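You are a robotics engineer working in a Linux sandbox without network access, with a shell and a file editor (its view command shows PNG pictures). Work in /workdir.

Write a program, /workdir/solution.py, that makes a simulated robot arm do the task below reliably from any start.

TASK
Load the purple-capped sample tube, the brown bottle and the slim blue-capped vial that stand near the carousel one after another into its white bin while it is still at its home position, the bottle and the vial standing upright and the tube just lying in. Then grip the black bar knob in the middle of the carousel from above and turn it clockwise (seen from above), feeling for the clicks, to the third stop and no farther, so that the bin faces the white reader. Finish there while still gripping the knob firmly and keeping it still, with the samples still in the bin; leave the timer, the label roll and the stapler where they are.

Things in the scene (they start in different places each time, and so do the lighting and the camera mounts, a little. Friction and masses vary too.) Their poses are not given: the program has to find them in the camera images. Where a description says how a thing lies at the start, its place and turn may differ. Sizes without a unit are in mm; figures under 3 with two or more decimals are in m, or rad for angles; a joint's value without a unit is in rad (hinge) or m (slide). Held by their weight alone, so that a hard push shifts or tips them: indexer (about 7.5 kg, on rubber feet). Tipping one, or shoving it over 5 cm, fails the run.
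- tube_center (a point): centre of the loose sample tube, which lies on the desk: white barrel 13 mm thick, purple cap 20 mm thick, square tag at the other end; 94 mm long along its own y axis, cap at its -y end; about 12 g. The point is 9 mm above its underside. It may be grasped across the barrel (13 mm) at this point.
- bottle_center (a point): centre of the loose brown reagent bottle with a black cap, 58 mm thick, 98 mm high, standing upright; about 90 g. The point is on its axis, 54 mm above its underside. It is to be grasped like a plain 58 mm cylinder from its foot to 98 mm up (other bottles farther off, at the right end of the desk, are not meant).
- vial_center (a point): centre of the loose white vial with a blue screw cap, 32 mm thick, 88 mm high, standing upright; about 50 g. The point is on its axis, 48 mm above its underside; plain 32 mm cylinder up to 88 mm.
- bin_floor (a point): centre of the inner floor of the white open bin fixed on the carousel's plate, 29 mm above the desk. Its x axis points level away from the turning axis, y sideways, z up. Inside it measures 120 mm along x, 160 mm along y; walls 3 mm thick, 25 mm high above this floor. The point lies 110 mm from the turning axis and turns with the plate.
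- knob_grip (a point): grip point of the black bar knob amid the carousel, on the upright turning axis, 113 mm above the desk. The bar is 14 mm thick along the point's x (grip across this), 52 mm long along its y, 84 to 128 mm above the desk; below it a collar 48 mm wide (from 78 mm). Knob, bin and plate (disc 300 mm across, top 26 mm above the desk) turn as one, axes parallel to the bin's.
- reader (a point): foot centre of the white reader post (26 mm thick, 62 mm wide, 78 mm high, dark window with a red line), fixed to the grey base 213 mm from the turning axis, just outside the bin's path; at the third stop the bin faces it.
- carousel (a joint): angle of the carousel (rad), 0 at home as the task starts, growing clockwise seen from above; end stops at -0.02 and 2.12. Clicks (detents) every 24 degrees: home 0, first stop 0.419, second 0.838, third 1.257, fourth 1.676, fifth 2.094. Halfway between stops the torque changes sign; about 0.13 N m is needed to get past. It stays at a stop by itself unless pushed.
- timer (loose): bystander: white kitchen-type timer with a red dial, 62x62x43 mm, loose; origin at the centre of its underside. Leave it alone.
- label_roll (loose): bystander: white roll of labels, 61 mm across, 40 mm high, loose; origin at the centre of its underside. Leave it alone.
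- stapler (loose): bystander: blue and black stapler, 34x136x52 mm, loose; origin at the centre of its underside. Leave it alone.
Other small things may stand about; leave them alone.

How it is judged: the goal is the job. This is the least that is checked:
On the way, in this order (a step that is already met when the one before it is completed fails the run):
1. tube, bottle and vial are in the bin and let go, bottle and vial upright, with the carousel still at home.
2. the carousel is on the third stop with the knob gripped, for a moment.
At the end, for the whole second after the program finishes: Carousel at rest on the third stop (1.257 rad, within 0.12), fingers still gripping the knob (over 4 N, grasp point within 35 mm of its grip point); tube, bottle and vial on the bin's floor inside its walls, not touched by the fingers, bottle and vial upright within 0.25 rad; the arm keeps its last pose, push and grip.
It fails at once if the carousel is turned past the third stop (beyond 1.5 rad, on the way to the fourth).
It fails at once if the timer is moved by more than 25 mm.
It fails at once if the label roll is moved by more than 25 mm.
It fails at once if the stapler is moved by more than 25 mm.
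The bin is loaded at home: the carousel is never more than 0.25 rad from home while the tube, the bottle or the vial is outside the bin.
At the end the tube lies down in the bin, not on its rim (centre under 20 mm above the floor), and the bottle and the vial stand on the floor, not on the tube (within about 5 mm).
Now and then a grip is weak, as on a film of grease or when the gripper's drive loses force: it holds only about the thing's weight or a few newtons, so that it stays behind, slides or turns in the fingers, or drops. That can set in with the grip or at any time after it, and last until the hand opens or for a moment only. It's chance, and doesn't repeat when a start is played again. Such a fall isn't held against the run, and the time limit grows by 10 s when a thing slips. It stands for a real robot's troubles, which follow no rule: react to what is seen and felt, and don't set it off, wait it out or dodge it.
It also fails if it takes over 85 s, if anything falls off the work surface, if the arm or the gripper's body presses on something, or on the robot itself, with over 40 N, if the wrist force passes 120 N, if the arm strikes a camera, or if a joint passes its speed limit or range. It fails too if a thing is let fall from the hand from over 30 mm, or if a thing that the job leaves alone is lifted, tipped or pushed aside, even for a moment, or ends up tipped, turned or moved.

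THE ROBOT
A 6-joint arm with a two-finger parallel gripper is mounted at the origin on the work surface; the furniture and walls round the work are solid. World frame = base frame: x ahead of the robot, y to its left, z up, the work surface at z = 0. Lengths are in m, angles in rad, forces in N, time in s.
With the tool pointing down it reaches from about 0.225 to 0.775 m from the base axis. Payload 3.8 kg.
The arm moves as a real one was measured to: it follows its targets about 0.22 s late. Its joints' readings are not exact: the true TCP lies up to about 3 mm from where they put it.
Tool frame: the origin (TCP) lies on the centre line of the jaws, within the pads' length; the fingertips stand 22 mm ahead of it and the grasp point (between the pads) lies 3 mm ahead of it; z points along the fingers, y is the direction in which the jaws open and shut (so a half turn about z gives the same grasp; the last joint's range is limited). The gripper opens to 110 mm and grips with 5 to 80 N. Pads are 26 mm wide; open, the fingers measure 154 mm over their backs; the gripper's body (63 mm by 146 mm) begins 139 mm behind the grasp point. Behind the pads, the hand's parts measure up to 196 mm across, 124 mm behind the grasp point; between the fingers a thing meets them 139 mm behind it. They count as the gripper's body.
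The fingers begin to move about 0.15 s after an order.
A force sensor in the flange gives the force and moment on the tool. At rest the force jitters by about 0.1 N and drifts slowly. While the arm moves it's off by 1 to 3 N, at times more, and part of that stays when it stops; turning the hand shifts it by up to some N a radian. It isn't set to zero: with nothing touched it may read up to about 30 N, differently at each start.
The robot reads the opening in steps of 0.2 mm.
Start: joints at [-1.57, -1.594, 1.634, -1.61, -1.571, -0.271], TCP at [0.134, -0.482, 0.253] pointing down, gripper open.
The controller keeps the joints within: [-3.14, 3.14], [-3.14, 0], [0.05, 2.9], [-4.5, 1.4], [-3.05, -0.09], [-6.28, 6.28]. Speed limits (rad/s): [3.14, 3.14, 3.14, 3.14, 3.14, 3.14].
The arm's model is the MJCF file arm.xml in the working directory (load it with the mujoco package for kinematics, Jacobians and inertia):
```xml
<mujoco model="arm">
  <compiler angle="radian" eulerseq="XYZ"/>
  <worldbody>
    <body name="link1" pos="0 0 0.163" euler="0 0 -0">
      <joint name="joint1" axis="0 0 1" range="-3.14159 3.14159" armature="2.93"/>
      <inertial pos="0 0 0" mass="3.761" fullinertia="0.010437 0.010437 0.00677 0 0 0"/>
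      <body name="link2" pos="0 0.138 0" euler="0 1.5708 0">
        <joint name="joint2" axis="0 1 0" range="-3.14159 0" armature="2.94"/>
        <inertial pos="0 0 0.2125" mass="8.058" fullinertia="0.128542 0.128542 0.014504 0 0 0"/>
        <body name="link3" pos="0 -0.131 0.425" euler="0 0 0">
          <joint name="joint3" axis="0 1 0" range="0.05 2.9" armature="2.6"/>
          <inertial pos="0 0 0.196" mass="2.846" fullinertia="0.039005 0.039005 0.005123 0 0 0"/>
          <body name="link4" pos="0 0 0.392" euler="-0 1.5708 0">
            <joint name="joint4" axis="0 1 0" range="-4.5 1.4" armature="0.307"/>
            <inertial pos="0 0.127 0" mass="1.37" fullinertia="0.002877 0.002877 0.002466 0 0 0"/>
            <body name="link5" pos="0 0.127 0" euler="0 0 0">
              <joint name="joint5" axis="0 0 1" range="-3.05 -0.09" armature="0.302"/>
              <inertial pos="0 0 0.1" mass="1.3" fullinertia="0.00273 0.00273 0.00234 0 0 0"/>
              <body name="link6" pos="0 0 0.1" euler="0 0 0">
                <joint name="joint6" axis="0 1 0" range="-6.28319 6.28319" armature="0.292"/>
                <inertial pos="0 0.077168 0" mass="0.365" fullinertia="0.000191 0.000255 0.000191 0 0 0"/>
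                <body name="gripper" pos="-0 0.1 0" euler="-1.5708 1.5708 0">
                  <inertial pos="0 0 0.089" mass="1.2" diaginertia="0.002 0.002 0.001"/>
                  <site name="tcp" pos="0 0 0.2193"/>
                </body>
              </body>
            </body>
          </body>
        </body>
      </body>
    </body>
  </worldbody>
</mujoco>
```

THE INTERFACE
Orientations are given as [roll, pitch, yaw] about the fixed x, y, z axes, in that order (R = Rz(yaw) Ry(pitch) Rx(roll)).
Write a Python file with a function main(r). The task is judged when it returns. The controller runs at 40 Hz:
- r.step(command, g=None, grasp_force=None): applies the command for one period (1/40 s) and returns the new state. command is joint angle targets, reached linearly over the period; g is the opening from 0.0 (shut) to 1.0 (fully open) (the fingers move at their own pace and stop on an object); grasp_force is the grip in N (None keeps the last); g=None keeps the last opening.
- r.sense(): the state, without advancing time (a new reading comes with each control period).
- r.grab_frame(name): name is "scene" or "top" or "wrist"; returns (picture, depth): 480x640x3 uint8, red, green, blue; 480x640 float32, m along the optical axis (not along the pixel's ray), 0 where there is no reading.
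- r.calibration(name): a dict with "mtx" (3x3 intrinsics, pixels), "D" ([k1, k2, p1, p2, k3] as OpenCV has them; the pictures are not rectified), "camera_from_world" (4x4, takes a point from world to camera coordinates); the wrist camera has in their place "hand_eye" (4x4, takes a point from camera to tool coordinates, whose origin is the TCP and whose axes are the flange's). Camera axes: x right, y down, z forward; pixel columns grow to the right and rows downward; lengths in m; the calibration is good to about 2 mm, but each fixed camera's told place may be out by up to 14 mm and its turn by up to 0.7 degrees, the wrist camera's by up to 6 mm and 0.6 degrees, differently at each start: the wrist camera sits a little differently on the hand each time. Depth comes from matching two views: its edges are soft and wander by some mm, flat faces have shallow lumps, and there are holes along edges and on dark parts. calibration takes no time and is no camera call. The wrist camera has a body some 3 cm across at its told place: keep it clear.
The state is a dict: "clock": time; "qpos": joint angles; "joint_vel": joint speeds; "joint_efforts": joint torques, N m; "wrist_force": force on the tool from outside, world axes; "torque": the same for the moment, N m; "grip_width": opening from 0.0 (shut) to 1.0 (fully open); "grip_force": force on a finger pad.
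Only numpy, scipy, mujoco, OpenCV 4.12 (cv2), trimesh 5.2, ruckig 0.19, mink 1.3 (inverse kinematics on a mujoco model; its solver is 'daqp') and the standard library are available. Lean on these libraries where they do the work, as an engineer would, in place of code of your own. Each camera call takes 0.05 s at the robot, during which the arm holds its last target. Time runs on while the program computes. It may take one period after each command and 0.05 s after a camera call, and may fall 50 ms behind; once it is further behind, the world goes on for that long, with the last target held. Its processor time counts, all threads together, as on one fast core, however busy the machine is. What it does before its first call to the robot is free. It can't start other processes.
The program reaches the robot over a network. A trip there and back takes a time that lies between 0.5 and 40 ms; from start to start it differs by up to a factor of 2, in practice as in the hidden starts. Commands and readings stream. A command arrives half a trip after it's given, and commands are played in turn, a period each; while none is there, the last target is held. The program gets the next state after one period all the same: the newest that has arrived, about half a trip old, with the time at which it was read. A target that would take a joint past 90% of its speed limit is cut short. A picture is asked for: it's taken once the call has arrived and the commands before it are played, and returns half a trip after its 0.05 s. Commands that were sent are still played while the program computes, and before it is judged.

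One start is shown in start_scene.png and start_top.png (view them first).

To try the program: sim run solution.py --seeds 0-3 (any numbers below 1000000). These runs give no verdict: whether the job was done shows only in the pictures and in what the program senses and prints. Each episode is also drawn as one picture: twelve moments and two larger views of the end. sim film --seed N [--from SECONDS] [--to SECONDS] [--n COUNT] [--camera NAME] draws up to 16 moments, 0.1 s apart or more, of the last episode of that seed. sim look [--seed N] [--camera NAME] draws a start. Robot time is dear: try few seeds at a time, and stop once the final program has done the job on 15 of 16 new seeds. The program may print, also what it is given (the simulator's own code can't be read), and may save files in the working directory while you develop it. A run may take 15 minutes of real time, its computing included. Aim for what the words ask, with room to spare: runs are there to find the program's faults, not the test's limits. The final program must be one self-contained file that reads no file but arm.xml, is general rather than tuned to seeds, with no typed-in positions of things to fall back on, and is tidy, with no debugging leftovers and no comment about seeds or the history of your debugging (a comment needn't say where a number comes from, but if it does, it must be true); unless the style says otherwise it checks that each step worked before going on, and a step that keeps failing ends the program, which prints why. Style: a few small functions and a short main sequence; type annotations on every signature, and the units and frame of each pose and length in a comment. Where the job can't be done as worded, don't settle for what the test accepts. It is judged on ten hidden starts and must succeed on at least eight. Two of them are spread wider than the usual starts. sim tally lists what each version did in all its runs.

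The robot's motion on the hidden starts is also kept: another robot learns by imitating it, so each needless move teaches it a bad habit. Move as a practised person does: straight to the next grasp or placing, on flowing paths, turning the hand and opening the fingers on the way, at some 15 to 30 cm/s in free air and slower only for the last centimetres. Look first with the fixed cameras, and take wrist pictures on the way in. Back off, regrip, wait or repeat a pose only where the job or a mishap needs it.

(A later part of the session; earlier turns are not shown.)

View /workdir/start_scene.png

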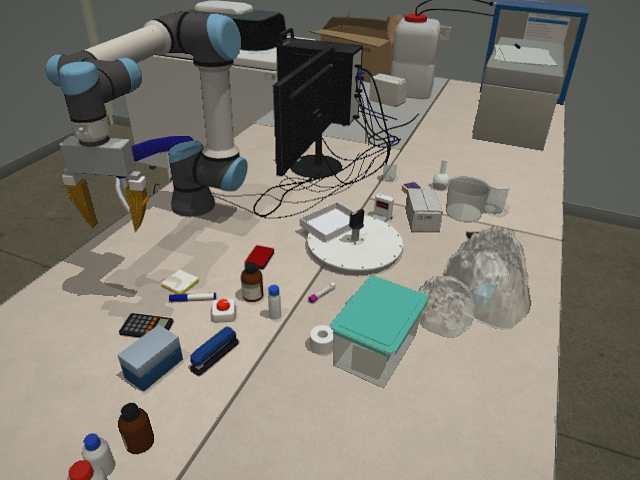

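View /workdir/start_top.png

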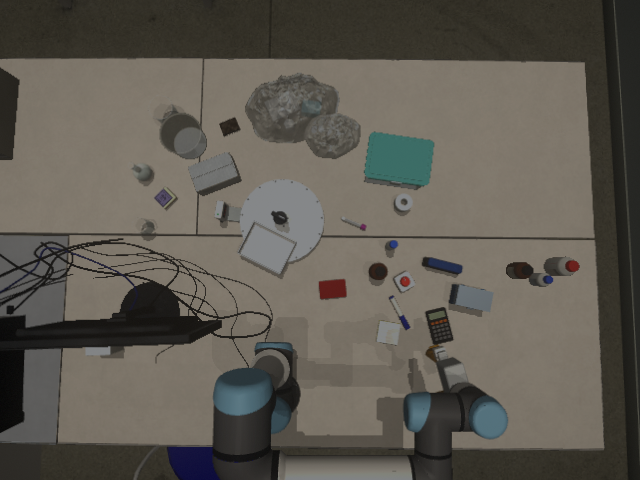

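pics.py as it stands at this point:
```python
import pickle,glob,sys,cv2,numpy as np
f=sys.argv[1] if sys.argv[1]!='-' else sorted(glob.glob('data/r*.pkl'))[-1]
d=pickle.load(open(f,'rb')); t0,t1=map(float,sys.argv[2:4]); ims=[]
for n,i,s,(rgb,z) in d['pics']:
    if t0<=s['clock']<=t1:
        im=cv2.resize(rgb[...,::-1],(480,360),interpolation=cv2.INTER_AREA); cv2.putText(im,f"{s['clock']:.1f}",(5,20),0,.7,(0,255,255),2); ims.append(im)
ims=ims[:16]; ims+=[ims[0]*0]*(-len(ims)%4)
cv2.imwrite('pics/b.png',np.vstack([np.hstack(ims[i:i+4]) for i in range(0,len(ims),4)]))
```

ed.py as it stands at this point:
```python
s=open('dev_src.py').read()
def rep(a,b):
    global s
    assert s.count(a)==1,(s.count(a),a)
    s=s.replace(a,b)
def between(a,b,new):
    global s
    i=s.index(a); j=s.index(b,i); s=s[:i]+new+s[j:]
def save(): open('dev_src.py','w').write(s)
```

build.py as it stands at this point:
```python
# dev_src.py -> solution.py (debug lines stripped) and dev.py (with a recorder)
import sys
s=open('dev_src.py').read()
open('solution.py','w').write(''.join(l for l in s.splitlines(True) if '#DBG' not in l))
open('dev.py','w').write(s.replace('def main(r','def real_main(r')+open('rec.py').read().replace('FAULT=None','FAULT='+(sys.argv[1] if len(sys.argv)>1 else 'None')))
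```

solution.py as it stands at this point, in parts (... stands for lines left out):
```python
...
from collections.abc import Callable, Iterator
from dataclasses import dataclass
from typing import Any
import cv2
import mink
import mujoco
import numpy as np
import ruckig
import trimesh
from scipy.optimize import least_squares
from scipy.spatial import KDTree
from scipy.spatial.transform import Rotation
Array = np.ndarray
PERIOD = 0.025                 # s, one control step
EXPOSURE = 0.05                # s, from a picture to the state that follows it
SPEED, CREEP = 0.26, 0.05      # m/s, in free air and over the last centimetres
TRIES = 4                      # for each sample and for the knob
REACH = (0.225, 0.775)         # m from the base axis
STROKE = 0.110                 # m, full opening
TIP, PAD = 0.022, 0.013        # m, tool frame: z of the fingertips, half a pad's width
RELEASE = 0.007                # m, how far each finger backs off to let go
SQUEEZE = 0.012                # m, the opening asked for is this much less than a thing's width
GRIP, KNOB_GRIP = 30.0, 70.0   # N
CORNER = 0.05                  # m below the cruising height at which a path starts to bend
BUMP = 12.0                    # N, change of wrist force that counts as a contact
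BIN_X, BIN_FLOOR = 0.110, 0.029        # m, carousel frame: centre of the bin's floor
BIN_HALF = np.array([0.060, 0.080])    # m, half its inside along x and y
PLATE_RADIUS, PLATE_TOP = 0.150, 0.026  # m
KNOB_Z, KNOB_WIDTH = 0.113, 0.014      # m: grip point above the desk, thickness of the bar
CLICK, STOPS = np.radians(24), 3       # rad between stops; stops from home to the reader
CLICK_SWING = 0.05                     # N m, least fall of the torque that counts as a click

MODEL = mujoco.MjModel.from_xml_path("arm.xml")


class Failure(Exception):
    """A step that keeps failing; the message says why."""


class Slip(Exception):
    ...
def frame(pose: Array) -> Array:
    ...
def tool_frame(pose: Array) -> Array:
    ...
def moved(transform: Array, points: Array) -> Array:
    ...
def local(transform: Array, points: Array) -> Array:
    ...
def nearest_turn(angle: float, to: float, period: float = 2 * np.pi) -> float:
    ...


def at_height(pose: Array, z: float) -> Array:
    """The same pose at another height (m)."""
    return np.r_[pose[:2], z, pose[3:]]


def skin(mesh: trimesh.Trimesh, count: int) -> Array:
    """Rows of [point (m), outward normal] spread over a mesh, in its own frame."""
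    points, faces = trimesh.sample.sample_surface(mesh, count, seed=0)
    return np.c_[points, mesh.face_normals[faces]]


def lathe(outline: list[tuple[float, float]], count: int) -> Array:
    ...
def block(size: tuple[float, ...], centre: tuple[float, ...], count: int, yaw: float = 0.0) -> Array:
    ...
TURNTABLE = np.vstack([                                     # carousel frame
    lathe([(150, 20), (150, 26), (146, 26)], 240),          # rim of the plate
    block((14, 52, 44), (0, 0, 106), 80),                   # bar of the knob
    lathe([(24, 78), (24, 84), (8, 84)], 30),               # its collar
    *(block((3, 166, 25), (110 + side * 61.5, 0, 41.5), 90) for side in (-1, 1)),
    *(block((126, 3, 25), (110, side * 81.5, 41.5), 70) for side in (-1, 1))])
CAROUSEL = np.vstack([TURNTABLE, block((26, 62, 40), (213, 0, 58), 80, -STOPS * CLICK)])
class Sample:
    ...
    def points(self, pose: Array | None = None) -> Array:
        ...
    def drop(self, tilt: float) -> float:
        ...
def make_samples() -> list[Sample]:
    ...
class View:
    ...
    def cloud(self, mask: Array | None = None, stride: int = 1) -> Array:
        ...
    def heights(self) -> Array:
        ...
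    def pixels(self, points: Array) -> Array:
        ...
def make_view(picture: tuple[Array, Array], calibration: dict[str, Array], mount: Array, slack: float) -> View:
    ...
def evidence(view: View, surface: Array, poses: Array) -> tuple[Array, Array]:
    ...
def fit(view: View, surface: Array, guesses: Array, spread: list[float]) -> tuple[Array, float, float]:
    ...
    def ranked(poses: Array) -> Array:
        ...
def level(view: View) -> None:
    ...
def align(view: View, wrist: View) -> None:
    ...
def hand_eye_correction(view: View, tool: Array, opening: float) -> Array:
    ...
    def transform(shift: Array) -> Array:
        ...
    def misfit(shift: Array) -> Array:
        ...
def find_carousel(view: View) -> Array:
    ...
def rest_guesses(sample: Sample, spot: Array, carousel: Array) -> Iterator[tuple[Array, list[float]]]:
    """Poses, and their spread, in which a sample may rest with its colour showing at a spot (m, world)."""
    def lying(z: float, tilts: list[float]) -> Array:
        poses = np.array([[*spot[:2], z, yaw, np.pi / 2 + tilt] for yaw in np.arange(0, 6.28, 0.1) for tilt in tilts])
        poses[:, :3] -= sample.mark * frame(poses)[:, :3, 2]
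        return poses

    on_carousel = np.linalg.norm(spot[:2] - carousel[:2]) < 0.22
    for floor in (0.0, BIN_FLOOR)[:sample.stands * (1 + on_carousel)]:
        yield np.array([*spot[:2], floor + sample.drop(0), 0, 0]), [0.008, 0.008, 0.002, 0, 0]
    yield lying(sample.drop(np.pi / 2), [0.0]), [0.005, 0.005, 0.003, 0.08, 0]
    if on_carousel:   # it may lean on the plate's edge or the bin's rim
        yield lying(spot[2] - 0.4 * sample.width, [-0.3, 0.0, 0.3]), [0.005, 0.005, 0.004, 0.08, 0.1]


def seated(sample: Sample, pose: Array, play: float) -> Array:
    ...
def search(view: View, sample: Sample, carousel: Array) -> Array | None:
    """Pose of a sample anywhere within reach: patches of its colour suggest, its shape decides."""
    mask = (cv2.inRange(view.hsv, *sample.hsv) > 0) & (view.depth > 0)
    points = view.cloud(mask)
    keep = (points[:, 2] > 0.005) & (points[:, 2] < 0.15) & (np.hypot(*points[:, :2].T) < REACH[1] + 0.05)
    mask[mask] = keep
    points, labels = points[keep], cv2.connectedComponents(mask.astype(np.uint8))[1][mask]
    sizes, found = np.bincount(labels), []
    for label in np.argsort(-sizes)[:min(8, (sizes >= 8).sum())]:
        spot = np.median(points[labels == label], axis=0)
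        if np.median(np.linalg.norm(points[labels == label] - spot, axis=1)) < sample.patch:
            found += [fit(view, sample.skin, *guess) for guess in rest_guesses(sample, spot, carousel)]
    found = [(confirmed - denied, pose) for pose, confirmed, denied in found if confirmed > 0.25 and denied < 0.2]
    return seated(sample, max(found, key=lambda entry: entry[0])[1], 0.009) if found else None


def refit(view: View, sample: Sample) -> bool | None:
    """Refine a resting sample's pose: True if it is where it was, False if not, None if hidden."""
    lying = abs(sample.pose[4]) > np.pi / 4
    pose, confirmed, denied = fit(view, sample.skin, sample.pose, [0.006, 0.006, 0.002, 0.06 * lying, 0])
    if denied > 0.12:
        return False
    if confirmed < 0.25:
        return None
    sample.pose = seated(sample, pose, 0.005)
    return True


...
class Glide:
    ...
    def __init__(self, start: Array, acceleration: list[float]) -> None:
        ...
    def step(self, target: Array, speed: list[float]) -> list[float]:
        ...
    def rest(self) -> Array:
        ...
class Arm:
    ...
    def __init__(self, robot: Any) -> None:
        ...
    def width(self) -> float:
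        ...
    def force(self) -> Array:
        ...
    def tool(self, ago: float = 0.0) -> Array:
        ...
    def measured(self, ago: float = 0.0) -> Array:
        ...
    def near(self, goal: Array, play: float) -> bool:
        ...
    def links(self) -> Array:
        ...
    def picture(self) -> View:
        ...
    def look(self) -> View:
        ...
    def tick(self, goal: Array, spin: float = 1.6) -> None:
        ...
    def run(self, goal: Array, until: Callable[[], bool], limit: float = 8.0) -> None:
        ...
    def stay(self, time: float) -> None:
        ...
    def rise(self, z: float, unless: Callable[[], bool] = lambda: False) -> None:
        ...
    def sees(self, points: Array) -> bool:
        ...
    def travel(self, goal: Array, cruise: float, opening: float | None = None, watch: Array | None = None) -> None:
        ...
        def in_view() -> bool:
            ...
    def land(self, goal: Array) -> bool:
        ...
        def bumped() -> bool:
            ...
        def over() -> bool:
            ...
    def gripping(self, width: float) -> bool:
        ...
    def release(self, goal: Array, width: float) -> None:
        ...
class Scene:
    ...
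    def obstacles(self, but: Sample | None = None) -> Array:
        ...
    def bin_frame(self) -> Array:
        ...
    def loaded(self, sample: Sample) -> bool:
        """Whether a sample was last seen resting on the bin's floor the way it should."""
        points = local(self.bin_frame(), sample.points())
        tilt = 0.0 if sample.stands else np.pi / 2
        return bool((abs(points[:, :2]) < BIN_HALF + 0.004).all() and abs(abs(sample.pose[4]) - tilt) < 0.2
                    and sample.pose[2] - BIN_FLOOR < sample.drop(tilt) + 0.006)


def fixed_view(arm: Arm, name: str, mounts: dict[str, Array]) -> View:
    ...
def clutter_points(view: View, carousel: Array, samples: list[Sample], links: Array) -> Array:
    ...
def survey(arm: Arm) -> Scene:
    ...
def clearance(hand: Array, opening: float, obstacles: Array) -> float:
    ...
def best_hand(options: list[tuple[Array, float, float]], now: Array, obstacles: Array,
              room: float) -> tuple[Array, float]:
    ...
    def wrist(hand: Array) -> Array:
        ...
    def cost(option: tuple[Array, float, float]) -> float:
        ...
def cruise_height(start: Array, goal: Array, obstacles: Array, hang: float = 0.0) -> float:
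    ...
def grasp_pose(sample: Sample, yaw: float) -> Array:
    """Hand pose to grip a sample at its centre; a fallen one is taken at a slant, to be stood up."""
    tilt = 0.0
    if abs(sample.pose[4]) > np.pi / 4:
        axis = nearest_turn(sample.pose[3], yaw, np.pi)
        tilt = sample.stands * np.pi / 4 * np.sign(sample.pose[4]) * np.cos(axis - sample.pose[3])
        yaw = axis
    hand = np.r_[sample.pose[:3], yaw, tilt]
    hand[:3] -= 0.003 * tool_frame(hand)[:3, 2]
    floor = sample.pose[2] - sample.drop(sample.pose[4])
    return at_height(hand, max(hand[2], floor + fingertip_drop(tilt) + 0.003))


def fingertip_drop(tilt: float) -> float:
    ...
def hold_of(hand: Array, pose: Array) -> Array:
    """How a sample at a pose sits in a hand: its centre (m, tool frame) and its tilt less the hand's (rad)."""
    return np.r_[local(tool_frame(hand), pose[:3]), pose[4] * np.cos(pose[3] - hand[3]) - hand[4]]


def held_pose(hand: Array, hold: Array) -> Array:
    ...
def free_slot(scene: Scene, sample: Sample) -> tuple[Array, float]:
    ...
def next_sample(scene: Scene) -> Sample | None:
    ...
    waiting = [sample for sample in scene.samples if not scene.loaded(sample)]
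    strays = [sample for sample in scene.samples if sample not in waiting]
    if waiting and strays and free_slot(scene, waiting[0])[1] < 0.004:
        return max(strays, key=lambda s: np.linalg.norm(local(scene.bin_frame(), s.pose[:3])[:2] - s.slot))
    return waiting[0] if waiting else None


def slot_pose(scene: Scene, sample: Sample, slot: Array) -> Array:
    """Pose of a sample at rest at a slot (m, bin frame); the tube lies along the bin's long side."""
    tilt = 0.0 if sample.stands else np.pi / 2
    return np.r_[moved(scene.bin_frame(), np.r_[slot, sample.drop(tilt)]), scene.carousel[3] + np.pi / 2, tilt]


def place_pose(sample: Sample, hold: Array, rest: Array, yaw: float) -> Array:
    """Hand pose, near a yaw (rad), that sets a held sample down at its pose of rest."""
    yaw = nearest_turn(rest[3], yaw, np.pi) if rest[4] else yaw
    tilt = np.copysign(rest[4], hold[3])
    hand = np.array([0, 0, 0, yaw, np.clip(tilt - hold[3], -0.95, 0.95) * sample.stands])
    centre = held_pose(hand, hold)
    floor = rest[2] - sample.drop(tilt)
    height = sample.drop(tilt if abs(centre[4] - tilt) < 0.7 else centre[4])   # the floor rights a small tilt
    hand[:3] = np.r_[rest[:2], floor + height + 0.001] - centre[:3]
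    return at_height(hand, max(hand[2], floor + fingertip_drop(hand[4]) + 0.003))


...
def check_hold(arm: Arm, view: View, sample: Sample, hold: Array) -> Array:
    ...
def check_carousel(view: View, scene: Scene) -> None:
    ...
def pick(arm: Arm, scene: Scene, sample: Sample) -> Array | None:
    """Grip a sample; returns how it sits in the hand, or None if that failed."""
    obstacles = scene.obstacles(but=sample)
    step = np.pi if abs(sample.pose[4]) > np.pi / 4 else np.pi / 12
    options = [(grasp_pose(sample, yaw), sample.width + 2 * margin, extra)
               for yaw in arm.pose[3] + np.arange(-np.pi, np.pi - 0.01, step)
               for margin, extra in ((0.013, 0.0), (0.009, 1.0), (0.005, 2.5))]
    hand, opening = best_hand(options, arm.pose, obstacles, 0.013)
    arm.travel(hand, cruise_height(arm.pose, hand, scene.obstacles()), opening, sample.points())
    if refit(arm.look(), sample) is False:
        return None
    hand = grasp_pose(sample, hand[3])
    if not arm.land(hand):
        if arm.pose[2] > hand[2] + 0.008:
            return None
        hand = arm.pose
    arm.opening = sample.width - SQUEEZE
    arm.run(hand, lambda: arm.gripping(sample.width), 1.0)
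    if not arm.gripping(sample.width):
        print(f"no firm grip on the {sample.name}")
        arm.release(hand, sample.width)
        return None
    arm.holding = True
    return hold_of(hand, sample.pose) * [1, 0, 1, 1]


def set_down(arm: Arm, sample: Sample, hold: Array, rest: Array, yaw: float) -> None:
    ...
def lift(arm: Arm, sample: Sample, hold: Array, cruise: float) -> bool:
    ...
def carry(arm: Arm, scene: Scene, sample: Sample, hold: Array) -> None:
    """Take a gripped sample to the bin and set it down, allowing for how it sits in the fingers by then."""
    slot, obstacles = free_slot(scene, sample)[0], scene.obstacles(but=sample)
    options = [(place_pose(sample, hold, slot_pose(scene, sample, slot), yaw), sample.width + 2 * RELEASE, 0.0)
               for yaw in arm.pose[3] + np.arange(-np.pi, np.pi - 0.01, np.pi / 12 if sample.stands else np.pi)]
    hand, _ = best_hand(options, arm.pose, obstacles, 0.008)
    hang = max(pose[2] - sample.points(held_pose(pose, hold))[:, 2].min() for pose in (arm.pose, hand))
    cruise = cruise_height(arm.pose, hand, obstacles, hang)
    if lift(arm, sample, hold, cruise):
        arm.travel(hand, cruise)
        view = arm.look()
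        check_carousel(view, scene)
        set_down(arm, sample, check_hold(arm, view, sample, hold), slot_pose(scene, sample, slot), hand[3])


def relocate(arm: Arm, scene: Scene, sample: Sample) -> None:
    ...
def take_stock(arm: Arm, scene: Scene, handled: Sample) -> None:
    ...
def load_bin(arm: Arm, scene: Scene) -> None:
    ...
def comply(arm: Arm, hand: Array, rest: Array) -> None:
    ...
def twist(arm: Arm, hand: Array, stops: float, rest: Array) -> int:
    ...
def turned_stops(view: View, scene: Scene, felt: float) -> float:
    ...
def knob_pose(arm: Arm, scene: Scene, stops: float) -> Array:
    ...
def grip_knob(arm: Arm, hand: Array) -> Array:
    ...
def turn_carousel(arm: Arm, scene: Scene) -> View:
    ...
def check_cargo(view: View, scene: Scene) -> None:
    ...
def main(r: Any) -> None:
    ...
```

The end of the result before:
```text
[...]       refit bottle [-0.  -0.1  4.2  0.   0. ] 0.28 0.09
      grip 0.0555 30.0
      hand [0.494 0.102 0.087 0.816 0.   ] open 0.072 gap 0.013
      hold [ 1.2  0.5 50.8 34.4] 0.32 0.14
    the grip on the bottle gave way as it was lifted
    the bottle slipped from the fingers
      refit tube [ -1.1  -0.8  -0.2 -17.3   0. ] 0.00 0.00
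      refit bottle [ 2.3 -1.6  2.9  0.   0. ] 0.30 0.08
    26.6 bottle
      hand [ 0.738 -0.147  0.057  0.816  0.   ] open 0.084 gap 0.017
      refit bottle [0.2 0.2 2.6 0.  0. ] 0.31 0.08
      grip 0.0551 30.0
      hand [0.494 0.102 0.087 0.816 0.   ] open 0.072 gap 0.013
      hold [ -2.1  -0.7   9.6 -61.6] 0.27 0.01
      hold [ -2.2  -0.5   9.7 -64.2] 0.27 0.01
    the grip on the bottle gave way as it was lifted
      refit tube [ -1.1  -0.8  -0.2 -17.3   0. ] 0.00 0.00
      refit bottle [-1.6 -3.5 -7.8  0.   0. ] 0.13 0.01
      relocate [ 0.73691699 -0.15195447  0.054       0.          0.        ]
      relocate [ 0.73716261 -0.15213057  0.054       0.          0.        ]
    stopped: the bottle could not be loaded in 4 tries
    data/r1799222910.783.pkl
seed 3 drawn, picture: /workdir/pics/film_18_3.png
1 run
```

```bash
cd /workdir; python pics.py - 12 35
```

View /workdir/pics/b.png

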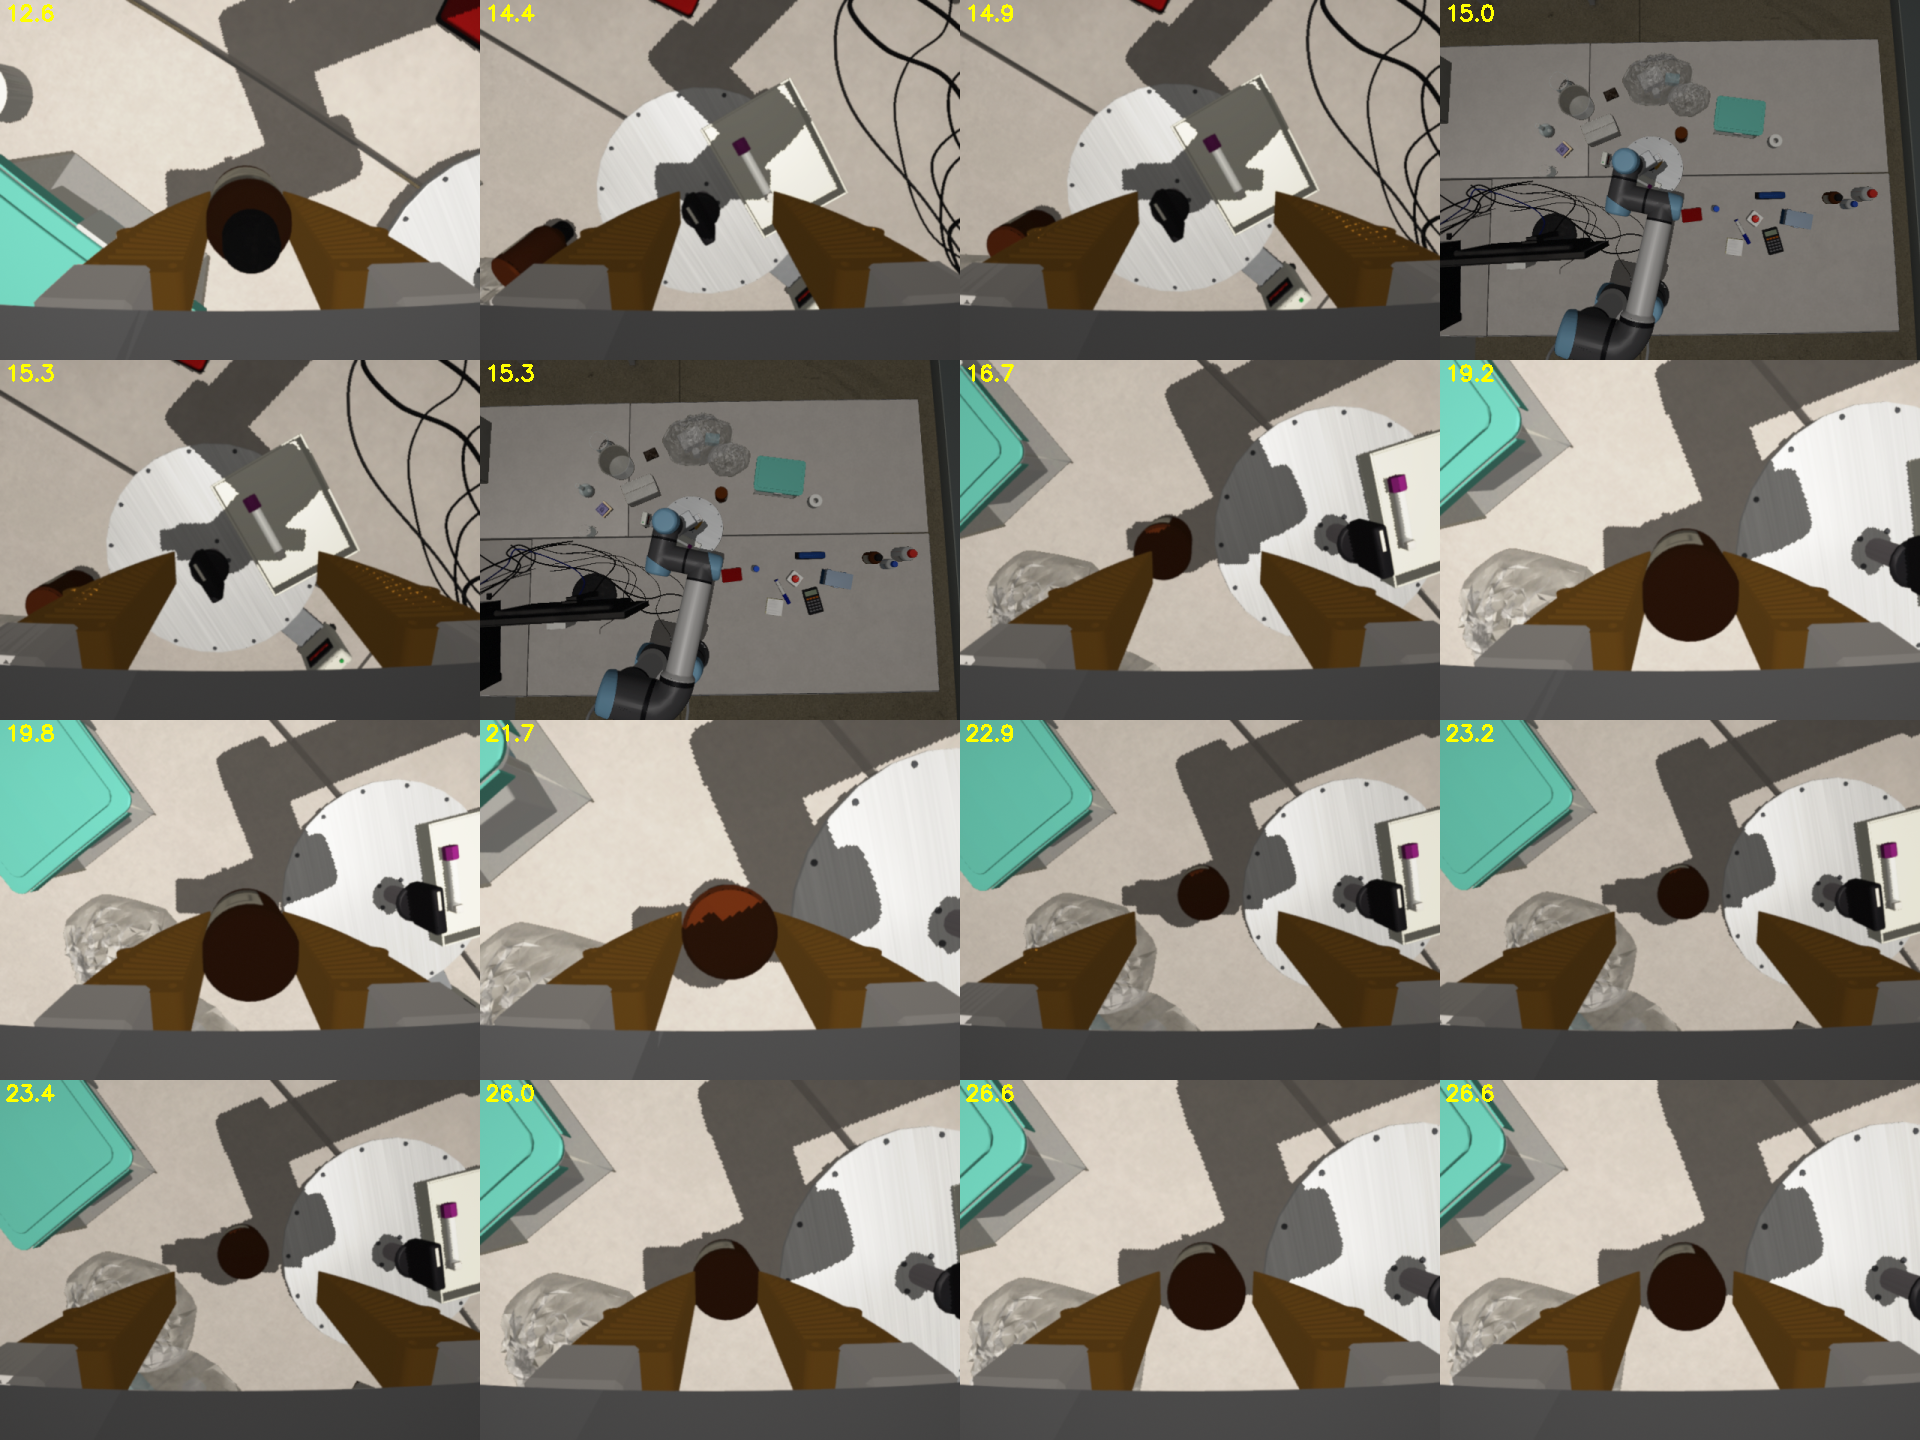

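```bash
cd /workdir; python - <<'E'
from ed import *
rep("TRIES = 4 ","TRIES = 6 ")
rep("MODEL = mujoco","UPRIGHT, LYING, INVERTED = range(3)    # postures, in quarter turns of tilt\n\nMODEL = mujoco")
rep('''def skin(mesh''','''def posture(pose: Array) -> int:
    """UPRIGHT, LYING or INVERTED, whichever is closest to a sample's pose."""
    return round(abs(pose[4]) / (np.pi / 2))


def skin(mesh''')
rep('''        yield np.array([*spot[:2], floor + sample.drop(0), 0, 0]), [0.008, 0.008, 0.002, 0, 0]
''','''        for tilt in (0.0, np.pi):
            yield np.array([*spot[:2], floor + sample.drop(tilt), 0, tilt]), [0.008, 0.008, 0.002, 0, 0]
''')
between("            found += [fit(view, sample.skin, *guess)","    return seated(",'''            for guess in rest_guesses(sample, spot, carousel):
                pose, confirmed, denied = fit(view, sample.skin, *guess)
                mark = moved(frame(pose), np.array([0, 0, sample.mark]))
                if confirmed > 0.25 and denied < 0.2 and np.linalg.norm(mark - spot) < 2 * sample.patch:
                    found.append((confirmed - denied, pose))
''')
rep("    lying = abs(sample.pose[4]) > np.pi / 4\n","    lying = posture(sample.pose) == LYING\n")
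rep('''    tilt = 0.0
    if abs(sample.pose[4]) > np.pi / 4:
''','''    tilt = np.pi / 4 if posture(sample.pose) == INVERTED else 0.0
    if posture(sample.pose) == LYING:
''')
rep('''    return np.r_[local(tool_frame(hand), pose[:3]), pose[4] * np.cos(pose[3] - hand[3]) - hand[4]]''','''    axis = frame(pose)[:3, 2] @ frame(hand)[:3, :3]
    return np.r_[local(tool_frame(hand), pose[:3]), np.arctan2(axis[0], axis[2])]''')
rep("np.pi if abs(sample.pose[4]) > np.pi / 4 else","np.pi if posture(sample.pose) == LYING else")
rep("    yaw = nearest_turn(rest[3], yaw, np.pi) if rest[4] else yaw\n","    yaw = yaw if sample.stands else nearest_turn(rest[3], yaw, np.pi)\n")
between("def slot_pose(","def place_pose(",'''def destination(scene: Scene, sample: Sample) -> Array:
    """Pose of rest to take a sample to: in the bin or, if it is upside down, first on its side on the open desk."""
    if posture(sample.pose) == INVERTED:
        grid = np.mgrid[-0.3:0.3:0.015, -0.3:0.3:0.015].reshape(2, -1).T + sample.pose[:2]
        grid = grid[(abs(np.hypot(*grid.T) - 0.52) < 0.1) & (np.linalg.norm(grid - scene.carousel[:2], axis=1) > 0.2)]
        gap = KDTree(scene.obstacles(but=sample)[:, :2]).query(grid)[0]
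        spot = grid[np.argmin(np.linalg.norm(grid - sample.pose[:2], axis=1) + 30 * np.maximum(0, 0.085 - gap))]
        return np.r_[spot, sample.drop(np.pi / 2), 0.0, np.pi / 2]
    tilt = 0.0 if sample.stands else np.pi / 2   # the tube lies along the bin's long side
    centre = moved(scene.bin_frame(), np.r_[free_slot(scene, sample)[0], sample.drop(tilt)])
    return np.r_[centre, scene.carousel[3] + np.pi / 2, tilt]


''')
rep('''    slot, obstacles = free_slot(scene, sample)[0], scene.obstacles(but=sample)
    options = [(place_pose(sample, hold, slot_pose(scene, sample, slot), yaw),''','''    rest, obstacles = destination(scene, sample), scene.obstacles(but=sample)
    options = [(place_pose(sample, hold, rest, yaw),''')
rep("slot_pose(scene, sample, slot), hand[3])","destination(scene, sample), hand[3])")
rep('"""Take a gripped sample to the bin and set it down,','"""Take a gripped sample to its destination and set it down,')
save()
E
python build.py "drop(.058,1.5)"; sim run dev.py --seeds 3
```

```text
seed 3: ran (38.84 s, 0.33 s of it while the program computed)
  peaks (forces smoothed over 0.04 s; joint_speed as a share of its limit): {'wrist_N': 12.72, 'joint_speed': 0.51}
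  printed:
      tube [ 0.532 -0.371  0.009  4.651  1.571]
      bottle [ 0.657 -0.307  0.054  0.     0.   ]
      vial [ 0.392 -0.295  0.048  0.     0.   ]
    0.1 tube
      hand [ 0.532 -0.371  0.025  1.509 -0.   ] open 0.039 gap 0.046
      refit tube [ 0.4  3.3  0.7 38.9  0. ] 0.57 0.01
      grip 0.0098 30.0
      hand [0.521 0.041 0.055 1.07  0.   ] open 0.027 gap 0.006
      hold [ -2.3   0.   -0.6 -12.1] 0.44 0.00
      carousel [-0.9  2.9  0.  19.4  0. ] 0.22 0.05
      hold [ -2.4   0.2  -0.6 -16.1] 0.44 0.00
      refit tube [-1.1 -1.7  1.   1.   0. ] 0.70 0.00
    8.4 bottle
      hand [ 0.657 -0.307  0.057  0.566  0.   ] open 0.084 gap 0.015
      refit bottle [-1.6 -0.7  0.8  0.   0. ] 0.55 0.00
      grip 0.0555 30.0
      hand [0.493 0.102 0.087 0.566 0.   ] open 0.072 gap 0.013
      hold [ 0.9  0.6 -0.2 -0.3] 0.44 0.00
    the bottle slipped from the fingers
      refit tube [ 0.3  0.4  1.5 -2.5  0. ] 0.63 0.00
      refit bottle [ 17.7 -20.5   6.4   0.    0. ] 0.00 0.01
      relocate [ 0.79966766 -0.1862292   0.02897927  2.66081387  1.57079633]
      relocate [ 0.80071775 -0.18880838  0.02897927  2.71679936  1.57079633]
    15.3 bottle
      hand [ 0.799 -0.188  0.031 -0.425 -0.785] open 0.084 gap 0.008
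      refit bottle [  8.9  -0.6   0.6 -97.    0. ] 0.49 0.00
      grip 0.0555 29.9
      hand [ 0.494  0.1    0.086 -0.784  0.785] open 0.072 gap 0.009
      hold [-2.3 -0.4 -0.3  6.2] 0.46 0.00
      carousel [ -3.    2.9   0.  -16.2   0. ] 0.07 0.05
      hold [-2.5 -0.3 -0.2  5.9] 0.46 0.00
      refit tube [ -3.7   1.5  -0.6 -53.7   0. ] 0.12 0.00
      refit bottle [-0.7 -0.1  1.7  0.   0. ] 0.54 0.00
    23.3 vial
      hand [ 0.392 -0.295  0.051 -0.784  0.   ] open 0.058 gap 0.025
      refit vial [3.4 2.1 1.1 0.  0. ] 0.54 0.02
      grip 0.0288 30.0
      hand [ 0.45   0.027  0.081 -0.784  0.   ] open 0.046 gap 0.011
      hold [-0.4  1.8 -0.4 20.8] 0.36 0.01
      carousel [  1.8  -2.5   0.  -17.6   0. ] 0.19 0.05
      hold [-0.7  1.3 -0.4 47.2] 0.35 0.01
      refit tube [ 0.7 -1.4  1.3 -1.5  0. ] 0.19 0.00
      refit bottle [0.8 1.7 1.8 0.  0. ] 0.53 0.00
      refit vial [ 1.  -0.4  2.1  0.   0. ] 0.61 0.01
      carousel [  1.1  -0.5   0.  -21.2   0. ] 0.31 0.07
      swing 1 False 0.31 0.94
      swing 1 True 0.48 0.94
      swing 2 False 0.70 0.99
      swing 2 True 0.91 0.95
      swing 3 False 1.12 0.99
      turned [   -1     1     0 -1250     0] 0.29 0.05
    3 clicks felt, the carousel is 2.98 stops from home
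      refit tube [-1.6 -1.2  1.3 -7.9  0. ] 0.50 0.01
      refit bottle [-0.8 -3.   1.1  0.   0. ] 0.54 0.00
      refit vial [0.4 0.8 1.8 0.  0. ] 0.63 0.01
    done: the bin is loaded and faces the reader
    data/r1799223092.371.pkl
seed 3 drawn, picture: /workdir/pics/film_19_3.png
1 run
```

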